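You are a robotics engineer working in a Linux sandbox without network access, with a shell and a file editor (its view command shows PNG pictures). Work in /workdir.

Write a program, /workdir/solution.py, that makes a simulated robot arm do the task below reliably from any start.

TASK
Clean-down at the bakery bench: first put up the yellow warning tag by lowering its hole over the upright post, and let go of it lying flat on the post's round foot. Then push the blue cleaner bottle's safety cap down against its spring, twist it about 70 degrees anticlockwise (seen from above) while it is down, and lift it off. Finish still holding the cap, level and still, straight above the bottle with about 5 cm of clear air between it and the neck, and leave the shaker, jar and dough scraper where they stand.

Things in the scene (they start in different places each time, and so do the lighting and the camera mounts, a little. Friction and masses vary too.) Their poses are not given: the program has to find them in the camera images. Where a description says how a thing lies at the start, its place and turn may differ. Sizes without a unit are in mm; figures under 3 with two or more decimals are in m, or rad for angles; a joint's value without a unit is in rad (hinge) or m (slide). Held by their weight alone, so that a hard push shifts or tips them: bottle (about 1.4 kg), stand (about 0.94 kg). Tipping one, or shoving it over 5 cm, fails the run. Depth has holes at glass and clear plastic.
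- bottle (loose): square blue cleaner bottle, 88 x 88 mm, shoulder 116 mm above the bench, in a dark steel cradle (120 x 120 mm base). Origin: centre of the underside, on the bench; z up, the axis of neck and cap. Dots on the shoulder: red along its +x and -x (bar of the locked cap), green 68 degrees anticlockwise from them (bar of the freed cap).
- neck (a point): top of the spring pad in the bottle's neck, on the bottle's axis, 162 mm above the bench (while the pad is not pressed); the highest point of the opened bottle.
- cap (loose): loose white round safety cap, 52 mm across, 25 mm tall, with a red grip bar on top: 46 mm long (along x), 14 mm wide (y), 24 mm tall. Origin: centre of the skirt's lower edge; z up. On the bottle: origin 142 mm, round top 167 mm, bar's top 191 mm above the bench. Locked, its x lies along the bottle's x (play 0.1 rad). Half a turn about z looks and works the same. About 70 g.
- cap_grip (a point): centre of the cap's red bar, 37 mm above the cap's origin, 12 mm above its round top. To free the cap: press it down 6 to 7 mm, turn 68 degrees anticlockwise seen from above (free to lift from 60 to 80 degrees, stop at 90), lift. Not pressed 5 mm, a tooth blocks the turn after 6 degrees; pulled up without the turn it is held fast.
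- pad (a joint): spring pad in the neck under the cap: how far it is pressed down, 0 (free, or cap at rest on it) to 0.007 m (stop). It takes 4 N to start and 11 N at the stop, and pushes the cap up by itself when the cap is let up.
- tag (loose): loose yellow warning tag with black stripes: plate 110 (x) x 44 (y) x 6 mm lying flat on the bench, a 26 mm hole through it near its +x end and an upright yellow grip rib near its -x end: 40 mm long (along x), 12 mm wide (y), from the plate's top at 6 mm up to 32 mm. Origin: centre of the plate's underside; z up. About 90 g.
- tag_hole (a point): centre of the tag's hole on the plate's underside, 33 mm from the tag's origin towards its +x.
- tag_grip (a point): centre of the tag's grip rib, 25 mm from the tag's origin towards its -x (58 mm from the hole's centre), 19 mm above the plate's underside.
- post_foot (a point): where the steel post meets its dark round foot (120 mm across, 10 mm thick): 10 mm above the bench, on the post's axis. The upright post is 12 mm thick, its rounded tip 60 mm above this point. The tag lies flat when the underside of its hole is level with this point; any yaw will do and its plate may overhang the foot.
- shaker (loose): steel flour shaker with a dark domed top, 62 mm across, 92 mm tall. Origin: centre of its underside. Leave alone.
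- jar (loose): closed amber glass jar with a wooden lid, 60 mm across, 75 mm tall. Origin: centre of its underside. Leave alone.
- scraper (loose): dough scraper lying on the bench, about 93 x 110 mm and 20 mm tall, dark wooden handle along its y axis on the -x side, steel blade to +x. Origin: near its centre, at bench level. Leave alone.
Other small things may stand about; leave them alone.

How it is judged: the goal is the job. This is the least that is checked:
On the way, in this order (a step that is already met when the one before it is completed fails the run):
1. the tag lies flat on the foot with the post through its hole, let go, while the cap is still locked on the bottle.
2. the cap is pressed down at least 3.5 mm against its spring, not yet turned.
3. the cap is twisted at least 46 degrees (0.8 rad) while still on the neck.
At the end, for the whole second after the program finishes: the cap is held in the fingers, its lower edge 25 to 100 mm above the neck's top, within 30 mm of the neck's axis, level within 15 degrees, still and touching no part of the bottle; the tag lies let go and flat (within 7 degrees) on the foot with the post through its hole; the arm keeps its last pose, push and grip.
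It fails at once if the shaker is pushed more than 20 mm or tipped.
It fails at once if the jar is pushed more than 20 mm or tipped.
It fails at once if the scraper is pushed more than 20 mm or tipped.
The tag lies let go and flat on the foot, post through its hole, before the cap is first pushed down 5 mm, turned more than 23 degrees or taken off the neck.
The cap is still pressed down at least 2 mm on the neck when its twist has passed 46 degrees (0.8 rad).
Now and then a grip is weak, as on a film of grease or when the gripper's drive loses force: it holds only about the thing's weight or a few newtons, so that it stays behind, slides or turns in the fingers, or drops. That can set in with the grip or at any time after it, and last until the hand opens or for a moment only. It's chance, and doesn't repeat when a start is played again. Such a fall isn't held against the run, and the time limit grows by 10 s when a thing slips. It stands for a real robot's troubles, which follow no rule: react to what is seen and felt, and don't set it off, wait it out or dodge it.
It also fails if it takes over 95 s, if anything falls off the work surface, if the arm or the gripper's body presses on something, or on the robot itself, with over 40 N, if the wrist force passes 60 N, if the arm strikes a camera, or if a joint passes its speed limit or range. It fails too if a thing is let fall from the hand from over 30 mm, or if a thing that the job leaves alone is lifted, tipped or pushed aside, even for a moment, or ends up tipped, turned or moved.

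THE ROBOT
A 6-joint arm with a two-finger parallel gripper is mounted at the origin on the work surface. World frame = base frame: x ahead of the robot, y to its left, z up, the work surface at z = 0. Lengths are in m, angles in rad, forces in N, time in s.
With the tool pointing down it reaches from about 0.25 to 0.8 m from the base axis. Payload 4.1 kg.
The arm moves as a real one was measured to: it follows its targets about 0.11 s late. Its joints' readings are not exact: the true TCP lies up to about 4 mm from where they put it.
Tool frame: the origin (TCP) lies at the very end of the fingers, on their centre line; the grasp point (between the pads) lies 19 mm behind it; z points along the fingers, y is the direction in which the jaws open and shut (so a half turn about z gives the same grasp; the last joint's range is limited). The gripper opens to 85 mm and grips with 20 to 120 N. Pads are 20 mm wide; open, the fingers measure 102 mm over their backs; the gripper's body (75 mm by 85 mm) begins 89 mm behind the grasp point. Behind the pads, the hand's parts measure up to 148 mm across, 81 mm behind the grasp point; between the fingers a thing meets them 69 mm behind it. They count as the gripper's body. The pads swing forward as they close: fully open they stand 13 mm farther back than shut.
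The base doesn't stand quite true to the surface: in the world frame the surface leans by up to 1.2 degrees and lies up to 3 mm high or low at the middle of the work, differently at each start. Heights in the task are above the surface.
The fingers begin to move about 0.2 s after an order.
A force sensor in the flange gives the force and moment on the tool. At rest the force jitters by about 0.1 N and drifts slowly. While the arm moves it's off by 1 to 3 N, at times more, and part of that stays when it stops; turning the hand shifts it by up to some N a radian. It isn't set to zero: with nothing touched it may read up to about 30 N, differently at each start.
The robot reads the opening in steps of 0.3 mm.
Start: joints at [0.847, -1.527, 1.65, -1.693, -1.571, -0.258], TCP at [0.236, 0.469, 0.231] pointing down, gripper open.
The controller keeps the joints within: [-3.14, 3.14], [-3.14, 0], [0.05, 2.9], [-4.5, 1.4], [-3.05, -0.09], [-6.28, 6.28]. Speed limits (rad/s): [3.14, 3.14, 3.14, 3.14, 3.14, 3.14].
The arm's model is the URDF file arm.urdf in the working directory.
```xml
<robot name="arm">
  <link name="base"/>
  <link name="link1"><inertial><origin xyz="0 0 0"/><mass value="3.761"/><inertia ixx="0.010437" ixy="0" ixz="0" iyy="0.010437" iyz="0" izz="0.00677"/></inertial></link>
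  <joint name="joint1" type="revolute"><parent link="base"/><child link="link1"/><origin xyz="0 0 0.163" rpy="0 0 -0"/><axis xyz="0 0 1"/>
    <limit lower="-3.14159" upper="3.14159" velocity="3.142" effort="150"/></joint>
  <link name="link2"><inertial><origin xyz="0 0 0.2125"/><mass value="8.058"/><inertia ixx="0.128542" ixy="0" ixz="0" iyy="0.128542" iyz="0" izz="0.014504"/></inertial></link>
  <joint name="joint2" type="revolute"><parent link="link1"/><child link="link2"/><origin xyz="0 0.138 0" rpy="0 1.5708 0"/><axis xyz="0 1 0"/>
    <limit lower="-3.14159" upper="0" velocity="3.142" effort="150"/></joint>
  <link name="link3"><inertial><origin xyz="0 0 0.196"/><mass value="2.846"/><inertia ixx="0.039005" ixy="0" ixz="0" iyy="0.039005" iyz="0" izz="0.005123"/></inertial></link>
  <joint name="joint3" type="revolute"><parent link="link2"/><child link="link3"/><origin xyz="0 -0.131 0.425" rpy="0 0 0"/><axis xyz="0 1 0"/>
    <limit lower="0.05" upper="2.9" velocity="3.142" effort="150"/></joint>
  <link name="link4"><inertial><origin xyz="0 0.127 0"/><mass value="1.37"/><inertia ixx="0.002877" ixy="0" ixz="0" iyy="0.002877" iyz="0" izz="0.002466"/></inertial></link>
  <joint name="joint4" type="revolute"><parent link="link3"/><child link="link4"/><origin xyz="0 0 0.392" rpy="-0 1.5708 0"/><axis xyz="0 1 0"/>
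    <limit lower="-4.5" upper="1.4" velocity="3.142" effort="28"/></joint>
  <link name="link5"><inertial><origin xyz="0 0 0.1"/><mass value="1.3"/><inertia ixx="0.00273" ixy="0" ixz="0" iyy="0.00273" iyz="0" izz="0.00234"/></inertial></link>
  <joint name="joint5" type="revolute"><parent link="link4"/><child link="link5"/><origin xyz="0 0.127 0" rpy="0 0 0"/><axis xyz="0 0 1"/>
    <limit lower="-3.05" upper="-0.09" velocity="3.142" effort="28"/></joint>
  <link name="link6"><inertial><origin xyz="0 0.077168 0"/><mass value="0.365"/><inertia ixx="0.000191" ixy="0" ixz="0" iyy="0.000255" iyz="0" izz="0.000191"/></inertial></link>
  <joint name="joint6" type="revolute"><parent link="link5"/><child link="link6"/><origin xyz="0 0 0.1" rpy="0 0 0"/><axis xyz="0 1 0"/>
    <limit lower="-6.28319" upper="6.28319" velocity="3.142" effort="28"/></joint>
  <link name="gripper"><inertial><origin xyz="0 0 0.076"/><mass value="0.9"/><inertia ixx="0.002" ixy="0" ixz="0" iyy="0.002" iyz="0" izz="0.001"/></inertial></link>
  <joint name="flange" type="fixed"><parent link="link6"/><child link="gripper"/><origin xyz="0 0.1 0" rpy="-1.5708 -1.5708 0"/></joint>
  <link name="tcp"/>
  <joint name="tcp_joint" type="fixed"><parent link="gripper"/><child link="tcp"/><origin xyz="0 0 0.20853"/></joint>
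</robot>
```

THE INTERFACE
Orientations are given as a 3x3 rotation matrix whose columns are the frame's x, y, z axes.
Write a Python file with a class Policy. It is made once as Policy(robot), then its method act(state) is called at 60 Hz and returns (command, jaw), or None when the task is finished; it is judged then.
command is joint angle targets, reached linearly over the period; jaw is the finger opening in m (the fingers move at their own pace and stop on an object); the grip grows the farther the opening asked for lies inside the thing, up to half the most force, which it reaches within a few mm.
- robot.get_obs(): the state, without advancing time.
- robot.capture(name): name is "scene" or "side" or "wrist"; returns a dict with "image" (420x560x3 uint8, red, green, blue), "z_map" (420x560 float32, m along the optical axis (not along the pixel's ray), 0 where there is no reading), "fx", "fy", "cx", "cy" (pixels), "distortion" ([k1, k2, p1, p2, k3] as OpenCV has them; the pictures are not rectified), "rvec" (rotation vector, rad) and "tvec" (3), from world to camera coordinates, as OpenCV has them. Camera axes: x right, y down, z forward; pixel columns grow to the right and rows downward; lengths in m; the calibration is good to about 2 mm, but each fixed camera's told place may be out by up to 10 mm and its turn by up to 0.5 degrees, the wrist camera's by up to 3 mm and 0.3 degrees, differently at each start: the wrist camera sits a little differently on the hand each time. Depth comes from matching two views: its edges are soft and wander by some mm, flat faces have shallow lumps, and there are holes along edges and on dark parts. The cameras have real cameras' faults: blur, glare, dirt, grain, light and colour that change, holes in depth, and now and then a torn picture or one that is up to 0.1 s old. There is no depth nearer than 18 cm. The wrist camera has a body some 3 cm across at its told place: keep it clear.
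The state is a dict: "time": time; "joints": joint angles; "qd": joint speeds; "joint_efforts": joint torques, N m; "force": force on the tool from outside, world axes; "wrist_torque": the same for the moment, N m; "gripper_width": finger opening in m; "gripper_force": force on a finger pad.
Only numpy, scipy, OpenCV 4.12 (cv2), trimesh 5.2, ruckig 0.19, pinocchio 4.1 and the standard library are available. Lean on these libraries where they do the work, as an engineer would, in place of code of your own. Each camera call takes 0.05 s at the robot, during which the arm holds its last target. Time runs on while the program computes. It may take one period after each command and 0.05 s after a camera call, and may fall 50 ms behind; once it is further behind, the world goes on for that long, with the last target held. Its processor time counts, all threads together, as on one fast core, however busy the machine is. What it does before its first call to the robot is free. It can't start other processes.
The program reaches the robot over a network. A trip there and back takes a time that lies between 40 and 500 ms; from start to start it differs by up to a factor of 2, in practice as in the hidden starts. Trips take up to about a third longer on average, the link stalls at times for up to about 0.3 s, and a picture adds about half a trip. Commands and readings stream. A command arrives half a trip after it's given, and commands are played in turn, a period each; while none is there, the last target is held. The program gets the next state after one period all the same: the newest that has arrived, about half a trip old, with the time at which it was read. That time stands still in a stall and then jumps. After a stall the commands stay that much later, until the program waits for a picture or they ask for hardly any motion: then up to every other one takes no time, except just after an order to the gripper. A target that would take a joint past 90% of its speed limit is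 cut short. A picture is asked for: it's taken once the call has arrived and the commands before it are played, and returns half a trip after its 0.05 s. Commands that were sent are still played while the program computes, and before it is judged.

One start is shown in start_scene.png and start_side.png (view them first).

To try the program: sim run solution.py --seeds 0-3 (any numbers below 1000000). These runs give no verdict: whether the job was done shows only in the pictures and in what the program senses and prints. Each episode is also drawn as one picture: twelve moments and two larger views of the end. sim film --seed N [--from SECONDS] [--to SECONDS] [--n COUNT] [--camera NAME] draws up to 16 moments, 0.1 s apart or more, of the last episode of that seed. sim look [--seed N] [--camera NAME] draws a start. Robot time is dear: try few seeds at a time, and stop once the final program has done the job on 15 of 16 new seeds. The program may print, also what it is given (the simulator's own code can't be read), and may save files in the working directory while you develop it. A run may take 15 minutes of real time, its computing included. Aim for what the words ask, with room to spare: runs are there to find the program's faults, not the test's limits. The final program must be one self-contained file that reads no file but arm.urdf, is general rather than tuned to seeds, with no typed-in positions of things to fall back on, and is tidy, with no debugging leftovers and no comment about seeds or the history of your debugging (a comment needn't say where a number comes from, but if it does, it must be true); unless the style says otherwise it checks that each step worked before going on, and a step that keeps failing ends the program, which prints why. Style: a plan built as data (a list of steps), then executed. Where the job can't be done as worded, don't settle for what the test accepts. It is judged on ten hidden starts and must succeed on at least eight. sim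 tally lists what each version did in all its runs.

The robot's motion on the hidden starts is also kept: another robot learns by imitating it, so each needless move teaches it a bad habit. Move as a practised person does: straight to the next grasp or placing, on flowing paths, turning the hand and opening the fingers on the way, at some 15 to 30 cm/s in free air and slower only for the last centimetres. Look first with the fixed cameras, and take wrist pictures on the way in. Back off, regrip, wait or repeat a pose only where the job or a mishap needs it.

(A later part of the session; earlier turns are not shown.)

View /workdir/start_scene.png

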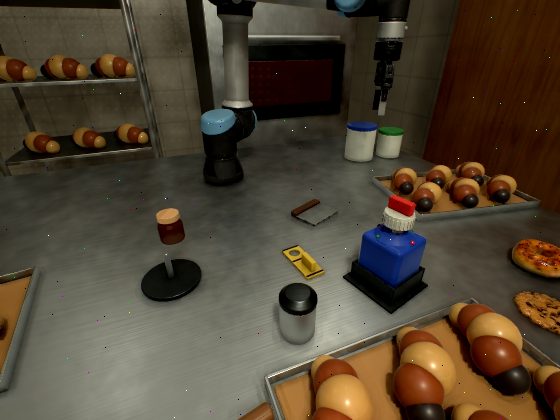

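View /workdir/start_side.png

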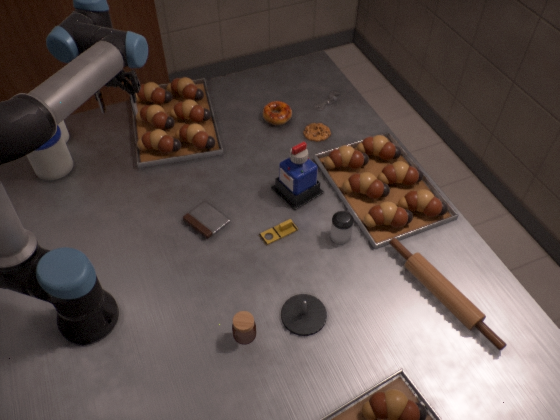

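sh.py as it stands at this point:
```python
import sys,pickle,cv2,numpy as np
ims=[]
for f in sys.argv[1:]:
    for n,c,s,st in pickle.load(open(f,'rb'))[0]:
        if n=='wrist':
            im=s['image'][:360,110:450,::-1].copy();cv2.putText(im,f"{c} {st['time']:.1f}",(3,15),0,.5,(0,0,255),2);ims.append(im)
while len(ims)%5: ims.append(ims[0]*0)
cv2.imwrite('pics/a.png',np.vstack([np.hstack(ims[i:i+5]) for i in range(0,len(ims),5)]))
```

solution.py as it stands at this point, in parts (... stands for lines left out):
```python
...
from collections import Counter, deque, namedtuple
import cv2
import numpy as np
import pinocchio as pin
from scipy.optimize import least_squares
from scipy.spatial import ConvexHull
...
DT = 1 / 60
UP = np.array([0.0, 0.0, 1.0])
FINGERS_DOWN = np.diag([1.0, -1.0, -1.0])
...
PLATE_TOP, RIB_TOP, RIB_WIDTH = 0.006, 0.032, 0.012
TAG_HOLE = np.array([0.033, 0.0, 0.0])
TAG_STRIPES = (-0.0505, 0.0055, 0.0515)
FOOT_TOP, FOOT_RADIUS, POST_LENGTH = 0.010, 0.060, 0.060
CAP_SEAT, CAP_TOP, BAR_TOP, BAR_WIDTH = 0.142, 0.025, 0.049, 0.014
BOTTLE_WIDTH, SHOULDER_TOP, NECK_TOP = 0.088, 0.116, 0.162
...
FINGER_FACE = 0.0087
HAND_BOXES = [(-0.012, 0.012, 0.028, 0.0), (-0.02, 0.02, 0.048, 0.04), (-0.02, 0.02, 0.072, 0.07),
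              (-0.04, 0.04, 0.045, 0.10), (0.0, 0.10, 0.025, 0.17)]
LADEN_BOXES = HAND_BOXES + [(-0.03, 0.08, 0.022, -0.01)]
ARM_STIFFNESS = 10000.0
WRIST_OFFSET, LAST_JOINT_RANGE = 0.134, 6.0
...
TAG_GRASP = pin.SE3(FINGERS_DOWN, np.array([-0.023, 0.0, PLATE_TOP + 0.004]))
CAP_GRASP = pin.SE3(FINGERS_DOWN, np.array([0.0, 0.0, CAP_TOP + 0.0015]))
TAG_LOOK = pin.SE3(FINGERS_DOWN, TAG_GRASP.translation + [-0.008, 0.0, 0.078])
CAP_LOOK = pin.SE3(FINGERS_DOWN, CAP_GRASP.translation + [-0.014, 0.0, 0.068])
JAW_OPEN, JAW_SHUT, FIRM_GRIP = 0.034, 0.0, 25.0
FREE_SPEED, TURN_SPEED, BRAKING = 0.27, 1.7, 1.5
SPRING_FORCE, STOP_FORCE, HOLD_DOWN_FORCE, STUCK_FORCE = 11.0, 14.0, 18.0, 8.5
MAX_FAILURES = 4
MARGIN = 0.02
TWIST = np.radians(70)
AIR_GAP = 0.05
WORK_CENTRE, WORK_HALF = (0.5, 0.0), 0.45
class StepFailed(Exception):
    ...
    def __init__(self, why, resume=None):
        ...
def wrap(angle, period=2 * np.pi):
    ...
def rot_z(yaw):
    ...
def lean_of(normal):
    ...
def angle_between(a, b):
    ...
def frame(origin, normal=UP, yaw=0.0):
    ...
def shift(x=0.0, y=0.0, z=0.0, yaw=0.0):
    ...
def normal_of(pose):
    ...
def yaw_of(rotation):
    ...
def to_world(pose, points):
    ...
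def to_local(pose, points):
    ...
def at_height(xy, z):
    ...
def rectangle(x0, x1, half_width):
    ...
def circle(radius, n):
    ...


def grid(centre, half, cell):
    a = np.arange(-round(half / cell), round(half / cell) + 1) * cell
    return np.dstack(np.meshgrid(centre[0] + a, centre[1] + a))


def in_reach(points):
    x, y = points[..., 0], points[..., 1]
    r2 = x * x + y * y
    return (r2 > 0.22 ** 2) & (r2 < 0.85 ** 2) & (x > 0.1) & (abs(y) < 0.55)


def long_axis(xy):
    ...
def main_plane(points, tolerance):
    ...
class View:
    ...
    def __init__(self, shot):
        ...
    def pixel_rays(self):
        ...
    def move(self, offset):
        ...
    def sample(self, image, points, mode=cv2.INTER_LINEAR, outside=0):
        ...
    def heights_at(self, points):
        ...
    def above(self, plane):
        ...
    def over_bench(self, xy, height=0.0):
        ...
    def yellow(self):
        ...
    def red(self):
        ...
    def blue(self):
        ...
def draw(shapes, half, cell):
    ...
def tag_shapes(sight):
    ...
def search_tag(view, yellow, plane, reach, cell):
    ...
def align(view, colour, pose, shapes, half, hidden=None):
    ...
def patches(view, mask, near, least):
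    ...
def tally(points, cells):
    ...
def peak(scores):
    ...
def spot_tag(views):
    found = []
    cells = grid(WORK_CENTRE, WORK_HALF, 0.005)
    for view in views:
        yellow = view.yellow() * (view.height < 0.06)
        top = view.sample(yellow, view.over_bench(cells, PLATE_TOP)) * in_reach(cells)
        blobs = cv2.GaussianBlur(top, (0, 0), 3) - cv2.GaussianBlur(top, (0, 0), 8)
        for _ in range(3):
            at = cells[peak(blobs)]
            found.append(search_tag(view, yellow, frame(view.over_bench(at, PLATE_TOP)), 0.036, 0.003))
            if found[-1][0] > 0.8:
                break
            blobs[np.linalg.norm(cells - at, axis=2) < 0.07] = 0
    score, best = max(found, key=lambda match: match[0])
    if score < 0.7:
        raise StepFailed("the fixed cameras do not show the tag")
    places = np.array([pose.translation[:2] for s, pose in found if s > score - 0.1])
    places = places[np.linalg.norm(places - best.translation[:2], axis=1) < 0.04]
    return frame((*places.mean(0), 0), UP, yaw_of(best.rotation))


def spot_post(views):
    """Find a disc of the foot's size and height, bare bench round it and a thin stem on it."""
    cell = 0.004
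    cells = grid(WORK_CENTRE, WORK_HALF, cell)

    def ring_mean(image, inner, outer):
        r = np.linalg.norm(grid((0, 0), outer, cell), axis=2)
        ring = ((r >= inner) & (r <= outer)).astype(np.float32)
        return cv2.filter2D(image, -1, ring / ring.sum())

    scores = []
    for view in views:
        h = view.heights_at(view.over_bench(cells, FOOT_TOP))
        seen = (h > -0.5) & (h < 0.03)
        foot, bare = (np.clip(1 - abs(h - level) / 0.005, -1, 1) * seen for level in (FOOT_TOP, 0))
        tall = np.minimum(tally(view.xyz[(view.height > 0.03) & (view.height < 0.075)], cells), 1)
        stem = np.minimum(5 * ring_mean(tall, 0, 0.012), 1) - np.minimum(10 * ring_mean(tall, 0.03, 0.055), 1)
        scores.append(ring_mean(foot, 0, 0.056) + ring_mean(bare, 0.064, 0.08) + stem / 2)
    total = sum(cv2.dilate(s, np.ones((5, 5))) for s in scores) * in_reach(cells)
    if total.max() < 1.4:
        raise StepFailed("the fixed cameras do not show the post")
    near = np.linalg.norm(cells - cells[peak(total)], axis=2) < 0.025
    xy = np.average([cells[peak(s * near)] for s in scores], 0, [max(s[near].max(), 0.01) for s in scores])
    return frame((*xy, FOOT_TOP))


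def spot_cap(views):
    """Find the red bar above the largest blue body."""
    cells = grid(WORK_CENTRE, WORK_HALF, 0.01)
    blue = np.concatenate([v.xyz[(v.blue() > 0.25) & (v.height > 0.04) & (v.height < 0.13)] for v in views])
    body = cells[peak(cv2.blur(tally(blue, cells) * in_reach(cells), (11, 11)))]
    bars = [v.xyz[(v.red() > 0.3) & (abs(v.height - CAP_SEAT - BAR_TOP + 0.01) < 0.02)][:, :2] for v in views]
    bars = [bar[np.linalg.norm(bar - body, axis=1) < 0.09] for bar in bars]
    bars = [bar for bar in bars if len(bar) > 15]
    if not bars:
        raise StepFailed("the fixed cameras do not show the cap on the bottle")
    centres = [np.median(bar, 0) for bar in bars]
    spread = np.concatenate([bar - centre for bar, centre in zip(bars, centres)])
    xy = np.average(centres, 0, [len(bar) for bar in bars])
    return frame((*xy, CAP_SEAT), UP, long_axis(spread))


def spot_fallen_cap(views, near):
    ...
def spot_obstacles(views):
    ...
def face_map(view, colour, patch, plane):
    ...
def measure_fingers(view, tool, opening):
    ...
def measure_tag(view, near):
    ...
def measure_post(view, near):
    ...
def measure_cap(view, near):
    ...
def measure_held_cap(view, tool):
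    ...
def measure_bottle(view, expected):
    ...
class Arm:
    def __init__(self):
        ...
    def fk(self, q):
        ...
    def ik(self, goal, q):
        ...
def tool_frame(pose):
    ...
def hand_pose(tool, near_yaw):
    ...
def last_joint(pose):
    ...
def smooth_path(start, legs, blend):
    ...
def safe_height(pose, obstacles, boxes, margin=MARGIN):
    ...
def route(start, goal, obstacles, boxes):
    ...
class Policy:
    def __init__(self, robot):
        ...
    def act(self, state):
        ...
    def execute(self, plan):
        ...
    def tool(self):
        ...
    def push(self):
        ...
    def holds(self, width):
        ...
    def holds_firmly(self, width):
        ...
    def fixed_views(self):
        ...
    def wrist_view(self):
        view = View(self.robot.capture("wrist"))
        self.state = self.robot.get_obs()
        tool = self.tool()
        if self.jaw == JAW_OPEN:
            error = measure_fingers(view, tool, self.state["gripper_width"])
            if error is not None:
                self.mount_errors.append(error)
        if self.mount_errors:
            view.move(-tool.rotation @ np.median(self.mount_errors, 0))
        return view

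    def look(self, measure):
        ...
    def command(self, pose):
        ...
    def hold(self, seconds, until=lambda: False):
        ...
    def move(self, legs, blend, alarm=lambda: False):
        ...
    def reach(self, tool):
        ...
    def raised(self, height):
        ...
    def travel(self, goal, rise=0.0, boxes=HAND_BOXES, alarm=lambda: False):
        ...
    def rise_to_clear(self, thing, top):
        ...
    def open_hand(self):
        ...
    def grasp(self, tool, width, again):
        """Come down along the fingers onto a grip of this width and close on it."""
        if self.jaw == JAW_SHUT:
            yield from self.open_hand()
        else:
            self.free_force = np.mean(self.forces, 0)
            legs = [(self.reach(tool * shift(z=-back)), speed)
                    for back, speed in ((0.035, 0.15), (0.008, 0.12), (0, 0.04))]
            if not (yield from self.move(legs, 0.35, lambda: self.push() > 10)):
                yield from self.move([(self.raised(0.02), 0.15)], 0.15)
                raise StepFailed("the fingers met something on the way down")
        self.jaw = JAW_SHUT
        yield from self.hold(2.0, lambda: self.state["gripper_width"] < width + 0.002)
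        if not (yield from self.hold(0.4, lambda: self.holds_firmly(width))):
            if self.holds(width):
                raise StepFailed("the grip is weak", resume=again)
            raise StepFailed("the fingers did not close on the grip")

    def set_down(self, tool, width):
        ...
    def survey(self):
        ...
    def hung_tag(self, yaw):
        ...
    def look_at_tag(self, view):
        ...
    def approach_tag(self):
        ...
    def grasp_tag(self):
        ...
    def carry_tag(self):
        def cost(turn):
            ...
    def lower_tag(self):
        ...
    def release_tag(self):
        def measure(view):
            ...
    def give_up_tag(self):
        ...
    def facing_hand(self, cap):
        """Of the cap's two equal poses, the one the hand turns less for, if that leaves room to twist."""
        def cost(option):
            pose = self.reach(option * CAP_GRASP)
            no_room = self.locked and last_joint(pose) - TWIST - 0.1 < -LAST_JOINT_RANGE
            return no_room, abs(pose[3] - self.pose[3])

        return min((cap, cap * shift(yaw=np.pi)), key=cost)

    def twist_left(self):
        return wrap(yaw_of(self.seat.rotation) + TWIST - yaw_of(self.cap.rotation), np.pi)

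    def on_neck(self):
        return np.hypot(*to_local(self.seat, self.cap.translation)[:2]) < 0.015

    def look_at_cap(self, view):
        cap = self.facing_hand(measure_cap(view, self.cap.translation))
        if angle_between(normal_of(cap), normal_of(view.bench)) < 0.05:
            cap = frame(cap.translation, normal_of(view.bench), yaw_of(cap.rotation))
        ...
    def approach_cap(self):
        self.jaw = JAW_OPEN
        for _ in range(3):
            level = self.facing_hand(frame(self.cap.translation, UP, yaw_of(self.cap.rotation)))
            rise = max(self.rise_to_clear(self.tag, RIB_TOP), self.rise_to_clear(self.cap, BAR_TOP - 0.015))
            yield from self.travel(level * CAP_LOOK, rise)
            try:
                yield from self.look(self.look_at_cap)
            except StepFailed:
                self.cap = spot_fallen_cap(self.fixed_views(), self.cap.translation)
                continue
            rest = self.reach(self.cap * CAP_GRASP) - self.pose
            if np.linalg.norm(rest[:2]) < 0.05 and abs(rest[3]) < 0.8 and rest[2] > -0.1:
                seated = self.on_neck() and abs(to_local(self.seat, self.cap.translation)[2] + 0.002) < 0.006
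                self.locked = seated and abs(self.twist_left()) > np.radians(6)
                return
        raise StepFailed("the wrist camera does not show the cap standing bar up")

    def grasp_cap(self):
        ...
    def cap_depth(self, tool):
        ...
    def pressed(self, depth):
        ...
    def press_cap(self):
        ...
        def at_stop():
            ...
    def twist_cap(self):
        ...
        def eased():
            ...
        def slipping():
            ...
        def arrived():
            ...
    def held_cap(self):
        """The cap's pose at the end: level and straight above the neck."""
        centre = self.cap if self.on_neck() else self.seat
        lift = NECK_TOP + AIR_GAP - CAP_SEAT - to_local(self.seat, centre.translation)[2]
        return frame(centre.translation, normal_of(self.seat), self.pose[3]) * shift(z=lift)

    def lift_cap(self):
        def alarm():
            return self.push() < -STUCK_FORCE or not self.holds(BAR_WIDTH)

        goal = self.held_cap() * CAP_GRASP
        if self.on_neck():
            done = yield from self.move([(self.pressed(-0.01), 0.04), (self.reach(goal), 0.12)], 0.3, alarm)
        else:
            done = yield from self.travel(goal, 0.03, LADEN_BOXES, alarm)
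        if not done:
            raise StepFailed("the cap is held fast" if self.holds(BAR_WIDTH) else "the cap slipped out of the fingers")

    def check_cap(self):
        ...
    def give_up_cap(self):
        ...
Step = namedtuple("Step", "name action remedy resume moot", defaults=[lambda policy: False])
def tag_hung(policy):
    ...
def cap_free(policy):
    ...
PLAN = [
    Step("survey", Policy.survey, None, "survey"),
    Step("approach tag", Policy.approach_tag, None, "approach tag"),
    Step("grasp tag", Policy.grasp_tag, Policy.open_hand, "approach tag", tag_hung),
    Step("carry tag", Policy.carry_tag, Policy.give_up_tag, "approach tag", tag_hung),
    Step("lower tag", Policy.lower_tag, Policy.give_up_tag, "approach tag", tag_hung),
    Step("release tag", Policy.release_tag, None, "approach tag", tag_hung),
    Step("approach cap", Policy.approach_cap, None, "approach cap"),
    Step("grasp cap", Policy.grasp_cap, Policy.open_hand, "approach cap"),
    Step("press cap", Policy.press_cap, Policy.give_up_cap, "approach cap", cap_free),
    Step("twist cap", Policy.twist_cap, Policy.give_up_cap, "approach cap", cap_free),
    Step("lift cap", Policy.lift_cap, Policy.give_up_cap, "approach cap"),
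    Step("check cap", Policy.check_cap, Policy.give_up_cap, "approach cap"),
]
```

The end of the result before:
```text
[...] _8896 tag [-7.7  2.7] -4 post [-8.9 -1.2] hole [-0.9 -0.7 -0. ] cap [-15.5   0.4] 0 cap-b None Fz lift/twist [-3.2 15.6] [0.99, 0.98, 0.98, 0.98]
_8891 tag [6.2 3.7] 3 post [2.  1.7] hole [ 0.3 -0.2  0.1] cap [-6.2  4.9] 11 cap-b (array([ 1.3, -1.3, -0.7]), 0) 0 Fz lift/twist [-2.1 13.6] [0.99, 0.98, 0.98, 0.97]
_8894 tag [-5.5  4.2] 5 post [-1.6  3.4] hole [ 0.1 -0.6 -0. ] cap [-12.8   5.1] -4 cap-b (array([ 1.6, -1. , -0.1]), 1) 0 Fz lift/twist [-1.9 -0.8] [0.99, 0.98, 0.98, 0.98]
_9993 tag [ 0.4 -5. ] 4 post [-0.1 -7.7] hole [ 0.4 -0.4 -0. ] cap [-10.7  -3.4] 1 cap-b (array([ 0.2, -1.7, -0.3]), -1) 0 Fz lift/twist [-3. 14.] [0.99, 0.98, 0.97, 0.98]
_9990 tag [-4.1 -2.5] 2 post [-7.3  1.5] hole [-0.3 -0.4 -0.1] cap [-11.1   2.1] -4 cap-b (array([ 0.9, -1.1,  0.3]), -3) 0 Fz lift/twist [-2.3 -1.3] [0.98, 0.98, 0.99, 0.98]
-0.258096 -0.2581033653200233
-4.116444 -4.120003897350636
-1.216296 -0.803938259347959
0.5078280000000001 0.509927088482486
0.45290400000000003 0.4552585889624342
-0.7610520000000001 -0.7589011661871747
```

```bash
cd /workdir; python3 - <<'E'
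s=open('solution.py').read()
a='centres = [np.median(bar, 0) for bar in bars]'
assert a in s
s=s.replace(a,'centres = [np.percentile(bar, [5, 95], axis=0).mean(0) for bar in bars]')
open('solution.py','w').write(s)
E
python3 reg.py old/* runs/* | grep -o "cap \[[^]]*\]"; mv runs/* old/
cat > inj.txt <<'E'
_P0=Policy
class Policy(_P0):
    def inject(s,c):
        d=s.__dict__.setdefault('_i',{});s._n=d.setdefault('n',Counter());s._n[s.cur]+=1
        for k,(step,after,jaw,dur) in enumerate(MISHAPS):
            if k not in d and s.cur==step and s._n[step]>=after*60: d[k]=dur*60;print('   INJECT',step,jaw)
            if d.get(k,0)>0:
                d[k]-=1
                if s.jaw!=JAW_SHUT: d[k]=0
                else: return c[0],jaw
        return c
E
mk(){ (cat inj.txt; echo "MISHAPS=$1") > i.txt; ./mkdev.sh i.txt; sim run dev.py --seeds $2 | grep -v fingers\ ; }
mk '[("carry tag",0.9,.016,.25),("lift cap",0.1,.018,.5)]' 20
mk '[("carry tag",0.3,.0117,9),("lift cap",0.95,.018,.25)]' 21
mk '[("lower tag",0.2,.016,.25),("twist cap",0.3,.0139,9)]' 22
python3 sh.py runs/*
```

View /workdir/pics/a.png

```text
cap [-3.3 -1.8]
cap [-5.1  0.9]
cap [-3.3 -4.4]
cap [-0.1  0.2]
cap [ 1.1 -2.6]
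cap [-5.6  4.5]
cap [-3.2 -2.9]
cap [-6.1 -0.4]
seed 20: ran (31.62 s, 0.4 s of it while the program computed)
  peaks (forces smoothed over 0.04 s; joint_speed as a share of its limit): {'wrist_N': 20.1, 'joint_speed': 0.56}
  printed:
    0.00 survey
    0.67 approach tag
          measure_tag (array([491.8,  20.8,   2.6]), -157.1, array([-1. , -0.6]))
    3.70 grasp tag
    5.36 carry tag
       INJECT carry tag 0.016
    'carry tag' failed: the tag slipped out of the fingers. Going on from 'approach tag'.
    7.53 approach tag
          measure_tag (array([524.2, 198.6,   1.6]), -152.6, array([-0.8, -0.5]))
          measure_tag (array([523.3, 199. ,   1.2]), -152.5, array([-1. , -0.7]))
    9.86 grasp tag
    11.53 carry tag
    12.72 lower tag
          measure_tag (array([536.1, 292.5,  91.8]), -152.6, array([-0.1, -0.1]))
          measure_post (array([502.9, 280. ,  10.3]), 0.0, array([-1.1, -0.8]))
    14.57 release tag
          measure_tag (array([532.1, 295.8,  10.7]), -152.4, array([-1.3, -0.9]))
          measure_post (array([502.9, 280.8,  10.6]), 0.0, array([-1.1, -0.7]))
    15.47 approach cap
          measure_cap (array([ 640.1, -302.6,  151.8]), -178.2, array([-1. , -0.8]))
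          measure_bottle (array([ 642.1, -301.4,  151.4]), -177.8, array([-1. , -0.4]))
    19.21 grasp cap
    20.69 press cap
    22.01 twist cap
    23.18 lift cap
       INJECT lift cap 0.018
    'lift cap' failed: the cap slipped out of the fingers. Going on from 'approach cap'.
    24.24 approach cap
          measure_cap (array([ 639.7, -303.5,  151.6]), 72.6, array([-1. , -0.6]))
          measure_bottle (array([ 639.7, -304.2,  151.2]), -179.4, array([-0.9, -0.3]))
    27.26 grasp cap
    28.79 lift cap
    29.82 check cap
          measure_held_cap (np.float64(0.0018234865470596194), np.float64(0.003051056861310321))
    Done: the tag is on the post and the cap is held above the bottle.
    log runs/1799217464_14043.pkl t 29.925
seed 20 drawn, picture: /workdir/pics/film_23_20.png
1 run
seed 21: ran (27.07 s, 0.37 s of it while the program computed)
  peaks (forces smoothed over 0.04 s; joint_speed as a share of its limit): {'wrist_N': 21.83, 'joint_speed': 0.54}
  printed:
    0.00 survey
    0.72 approach tag
          measure_tag (array([485.7, -18.9,   4.6]), 135.2, array([-0.5,  1.2]))
    3.96 grasp tag
    5.62 carry tag
       INJECT carry tag 0.0117
    7.37 lower tag
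          measure_tag (array([ 652.7, -222.7,   91.9]), 134.7, array([-0. , -0.2]))
          measure_post (array([ 626.5, -195.7,   15.2]), -0.0, array([-0.5,  1.3]))
    9.15 release tag
          measure_tag (array([ 649.9, -218.7,   15.1]), 135.1, array([-0.6,  1.1]))
          measure_post (array([ 626.7, -196.2,   15.4]), -0.0, array([-0.5,  1.3]))
    10.04 approach cap
          measure_cap (array([551.4, 318.9, 143.1]), 159.6, array([-0.5,  1.5]))
          measure_bottle (array([552.2, 319.2, 143. ]), 156.3, array([-0.6,  1.1]))
    13.58 grasp cap
    15.12 press cap
    16.38 twist cap
    17.52 lift cap
       INJECT lift cap 0.018
    18.78 check cap
          measure_held_cap (np.float64(0.008007052756476792), np.float64(1.5257916935899667))
    'check cap' failed: the cap does not sit firm and level in the fingers. Going on from 'approach cap'.
    19.76 approach cap
          measure_cap (array([553.5, 319.3, 147.9]), 48.7, array([  7.1, -34.8]))
          measure_bottle (array([551.1, 320.5, 143.2]), 156.9, array([-0.8,  1.3]))
    21.15 grasp cap
    23.57 lift cap
    25.25 check cap
          measure_held_cap (np.float64(0.003132701562668674), np.float64(0.021467697679476948))
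    Done: the tag is on the post and the cap is held above the bottle.
    log runs/1799217511_15140.pkl t 25.35
seed 21 drawn, picture: /workdir/pics/film_24_21.png
1 run
seed 22: ran (26.05 s, 0.36 s of it while the program computed)
  peaks (forces smoothed over 0.04 s; joint_speed as a share of its limit): {'wrist_N': 22.4, 'joint_speed': 0.54}
  printed:
    0.00 survey
    0.65 approach tag
          measure_tag (array([ 440.8, -127.2,    0. ]), 151.1, array([-0.5,  1.1]))
    4.11 grasp tag
    5.77 carry tag
    7.85 lower tag
          measure_tag (array([540.1, 213.7,  91.8]), 150.9, array([ 0.1, -0.2]))
          measure_post (array([511.9, 227.5,   8.1]), -0.0, array([-0.5,  0.7]))
       INJECT lower tag 0.016
    8.91 release tag
          measure_tag (array([538.1, 216.9,   7.9]), 156.5, array([-0.7,  0.8]))
          measure_post (array([512.1, 228. ,   8.3]), 0.0, array([-0.5,  0.7]))
    9.81 approach cap
          measure_cap (array([ 600.8, -132.2,  141.5]), -170.2, array([-1. ,  0.5]))
          measure_bottle (array([ 601.2, -130.7,  141.3]), -170.0, array([-0.6,  0.9]))
    12.22 grasp cap
    13.74 press cap
    14.96 twist cap
       INJECT twist cap 0.0139
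    'twist cap' failed: the cap does not turn with the fingers. Going on from 'approach cap'.
    16.73 approach cap
          measure_cap (array([ 599.6, -132.3,  141.3]), 64.5, array([-0.5,  1.3]))
          measure_bottle (array([ 601.2, -133.1,  141.1]), -170.3, array([-0.4,  0.6]))
    19.79 grasp cap
    21.31 press cap
    22.48 twist cap
    23.04 lift cap
    24.29 check cap
          measure_held_cap (np.float64(0.001983019531632319), np.float64(0.0021800055371658175))
    Done: the tag is on the post and the cap is held above the bottle.
    log runs/1799217556_16234.pkl t 24.3917
seed 22 drawn, picture: /workdir/pics/film_25_22.png
1 run
```

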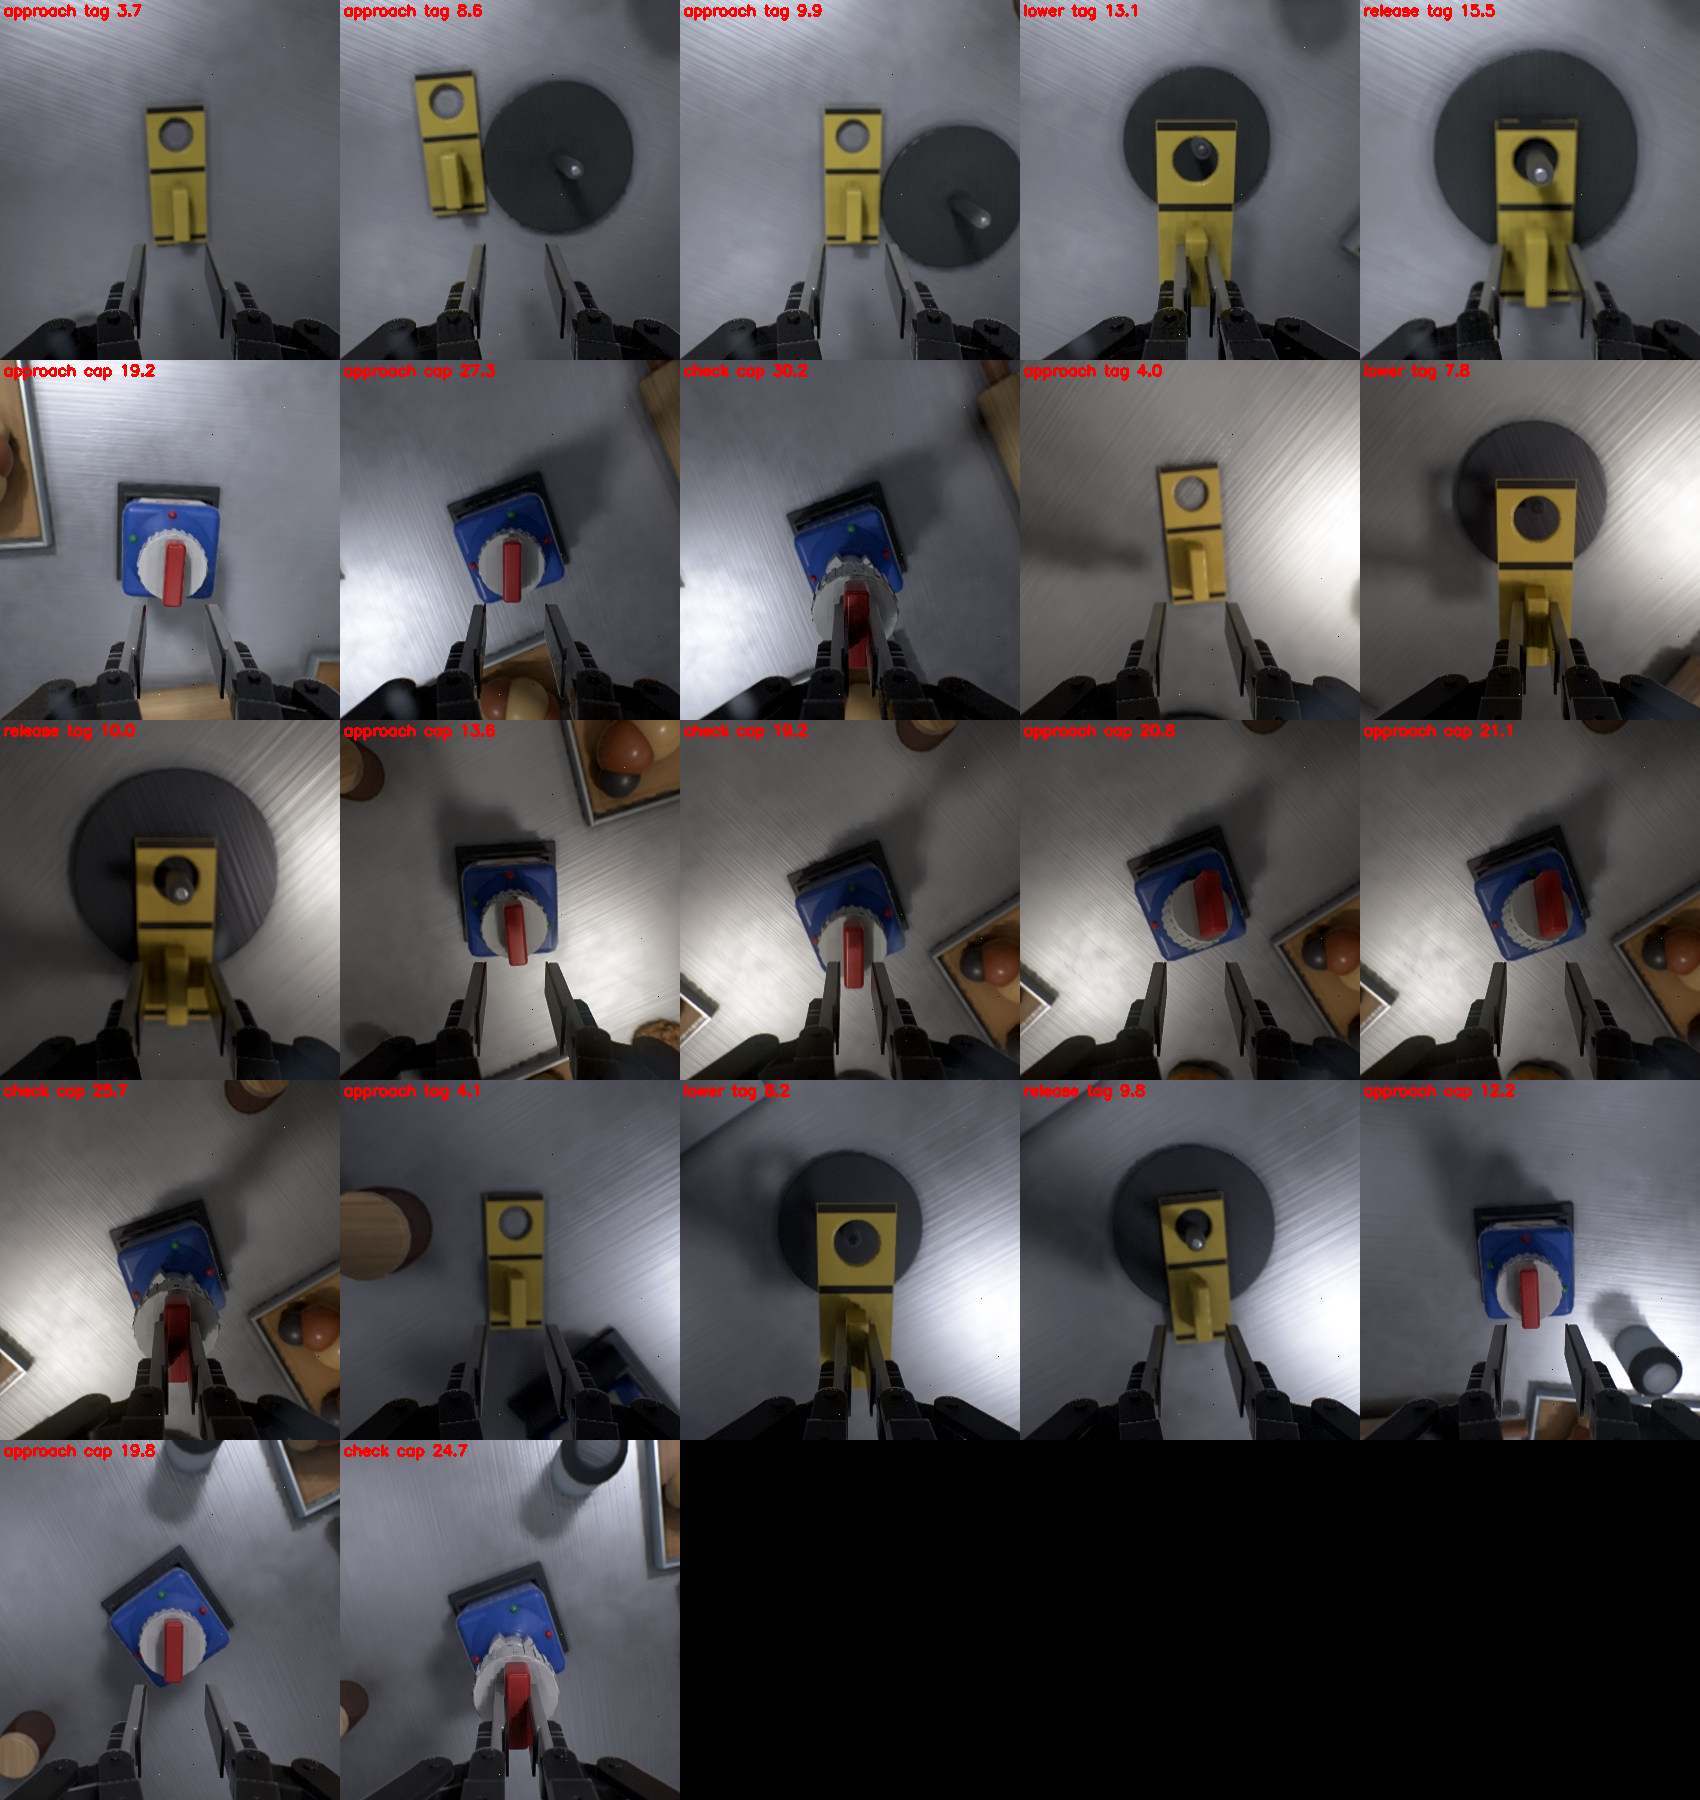

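```bash
cd /workdir; python3 - <<'E'
s=open('solution.py').read()
def rep(a,b):
    global s
    assert s.count(a)==1,(s.count(a),a)
    s=s.replace(a,b)
rep('no_room = self.locked and last_joint(pose) - TWIST - 0.1 < -LAST_JOINT_RANGE','no_room = last_joint(pose) - twist < -LAST_JOINT_RANGE')
rep('''        def cost(option):''','''        twist = TWIST + 0.1 if self.seat is None else self.twist_left()

        def cost(option):''')
rep('''        centre = self.cap if self.on_neck() else self.seat
''','''        centre = self.cap if self.on_neck(within=0.004) else self.seat
''')
rep('''    def on_neck(self):
        return np.hypot(*to_local(self.seat, self.cap.translation)[:2]) < 0.015''','''    def on_neck(self, within=0.02):
        return np.hypot(*to_local(self.seat, self.cap.translation)[:2]) < within''')
rep('''                seated = self.on_neck() and abs(to_local(self.seat, self.cap.translation)[2] + 0.002) < 0.006
                self.locked = seated and abs(self.twist_left()) > np.radians(6)
''','''                seated = (self.on_neck() and to_local(self.seat, self.cap.translation)[2] < 0.005
                          and angle_between(normal_of(self.cap), normal_of(self.seat)) < 0.15)
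                self.locked = seated and abs(self.twist_left()) > np.radians(6)
''')
rep('(self.pressed(-0.01), 0.04)','(self.pressed(-0.012), 0.05)')
rep('self.hold(0.4, lambda: self.holds_firmly','self.hold(0.6, lambda: self.holds_firmly')
rep('''        self.state = self.robot.get_obs()
        tool''','''        self.state = self.robot.get_obs()
        self.forces.extend([self.state["force"]] * self.forces.maxlen)
        tool''')
rep('def in_reach(points):','def in_reach(points, far=0.85):')
rep('0.85 ** 2','far ** 2')
rep('PLATE_TOP)) * in_reach(cells)','PLATE_TOP)) * in_reach(cells, 0.78)')
rep('for s in scores) * in_reach(cells)','for s in scores) * in_reach(cells, 0.8)')
rep('if score < 0.7:','if score < 0.55:')
open('solution.py','w').write(s)
E
mv runs/* old/
cat > i.txt <<'E'
_P0=Policy
class Policy(_P0):
    def check_cap_(self): pass
    def inject(s,c):
        d=s.__dict__.setdefault('_i',Counter());d[s.cur]+=1
        if s.cur=='carry tag' and d['carry tag']<25: return c[0],.02
        return c
def _knock(self):
    if not hasattr(self,'_k'):
        self._k=1;print('   INJECT cap onto bench');keep=self.pose.copy()
        p=keep.copy();p[:2]+=np.array([-.115,0]);lo=p.copy();lo[2]=.07
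        yield from self.move([(p,.2),(lo,.2)],.3)
        self.jaw=.03;yield from self.hold(.6)
        yield from self.move([(p,.2),(keep,.2)],.3);self.jaw=JAW_SHUT;yield from self.hold(.8)
    yield from _chk(self)
_chk=PLAN[-1].action;PLAN[-1]=PLAN[-1]._replace(action=_knock)
E
./mkdev.sh i.txt; sim run dev.py --seeds 20 | grep -v measure_fing; python3 sh.py runs/*
```

View /workdir/pics/a.png

```text
seed 20: ran (36.98 s, 0.45 s of it while the program computed)
  peaks (forces smoothed over 0.04 s; joint_speed as a share of its limit): {'wrist_N': 29.29, 'joint_speed': 0.56}
  printed:
    0.00 survey
    0.68 approach tag
          measure_tag (array([491.7,  20.6,   2.6]), -157.2, array([-1. , -0.7]))
    3.71 grasp tag
    5.37 carry tag
    'carry tag' failed: the tag slipped out of the fingers. Going on from 'approach tag'.
    6.43 approach tag
          measure_tag (array([491.7,  22.4,   2.5]), -155.6, array([-1.1, -0.7]))
    7.66 grasp tag
    9.32 carry tag
    11.11 lower tag
          measure_tag (array([536.9, 291.1,  91.9]), -155.7, array([-0.1,  0.1]))
          measure_post (array([502.7, 279.8,  10.3]), 0.0, array([-1.1, -0.7]))
    12.91 release tag
          measure_tag (array([533.1, 293.8,  10.7]), -155.6, array([-1.3, -0.8]))
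          measure_post (array([503. , 280.6,  10.6]), 0.0, array([-1.1, -0.7]))
    13.82 approach cap
          measure_cap (array([ 640.1, -302.5,  151.8]), -178.4, array([-0.9, -0.6]))
          measure_bottle (array([ 640.6, -301.7,  151.4]), -178.0, array([-1. , -0.5]))
    17.56 grasp cap
    19.04 press cap
    20.36 twist cap
    21.52 lift cap
       INJECT cap onto bench
    27.61 check cap
    'check cap' failed: the wrist camera does not show the cap in the fingers. Going on from 'approach cap'.
    29.23 approach cap
          measure_cap (array([ 538.3, -316.5,    8.6]), 72.2, array([-1.6, -1.3]))
          measure_bottle (array([ 638.2, -300. ,  151.3]), -177.5, array([-0.9, -0.5]))
          measure_cap (array([ 538.2, -314.4,    8. ]), 73.0, array([-0.8, -0.6]))
          measure_bottle None
    31.99 grasp cap
    33.52 lift cap
    35.11 check cap
          measure_held_cap (np.float64(0.0017515332000475848), np.float64(0.0039018418852076802))
    Done: the tag is on the post and the cap is held above the bottle.
    log runs/1799217674_17246.pkl t 35.2083
seed 20 drawn, picture: /workdir/pics/film_26_20.png
1 run
```

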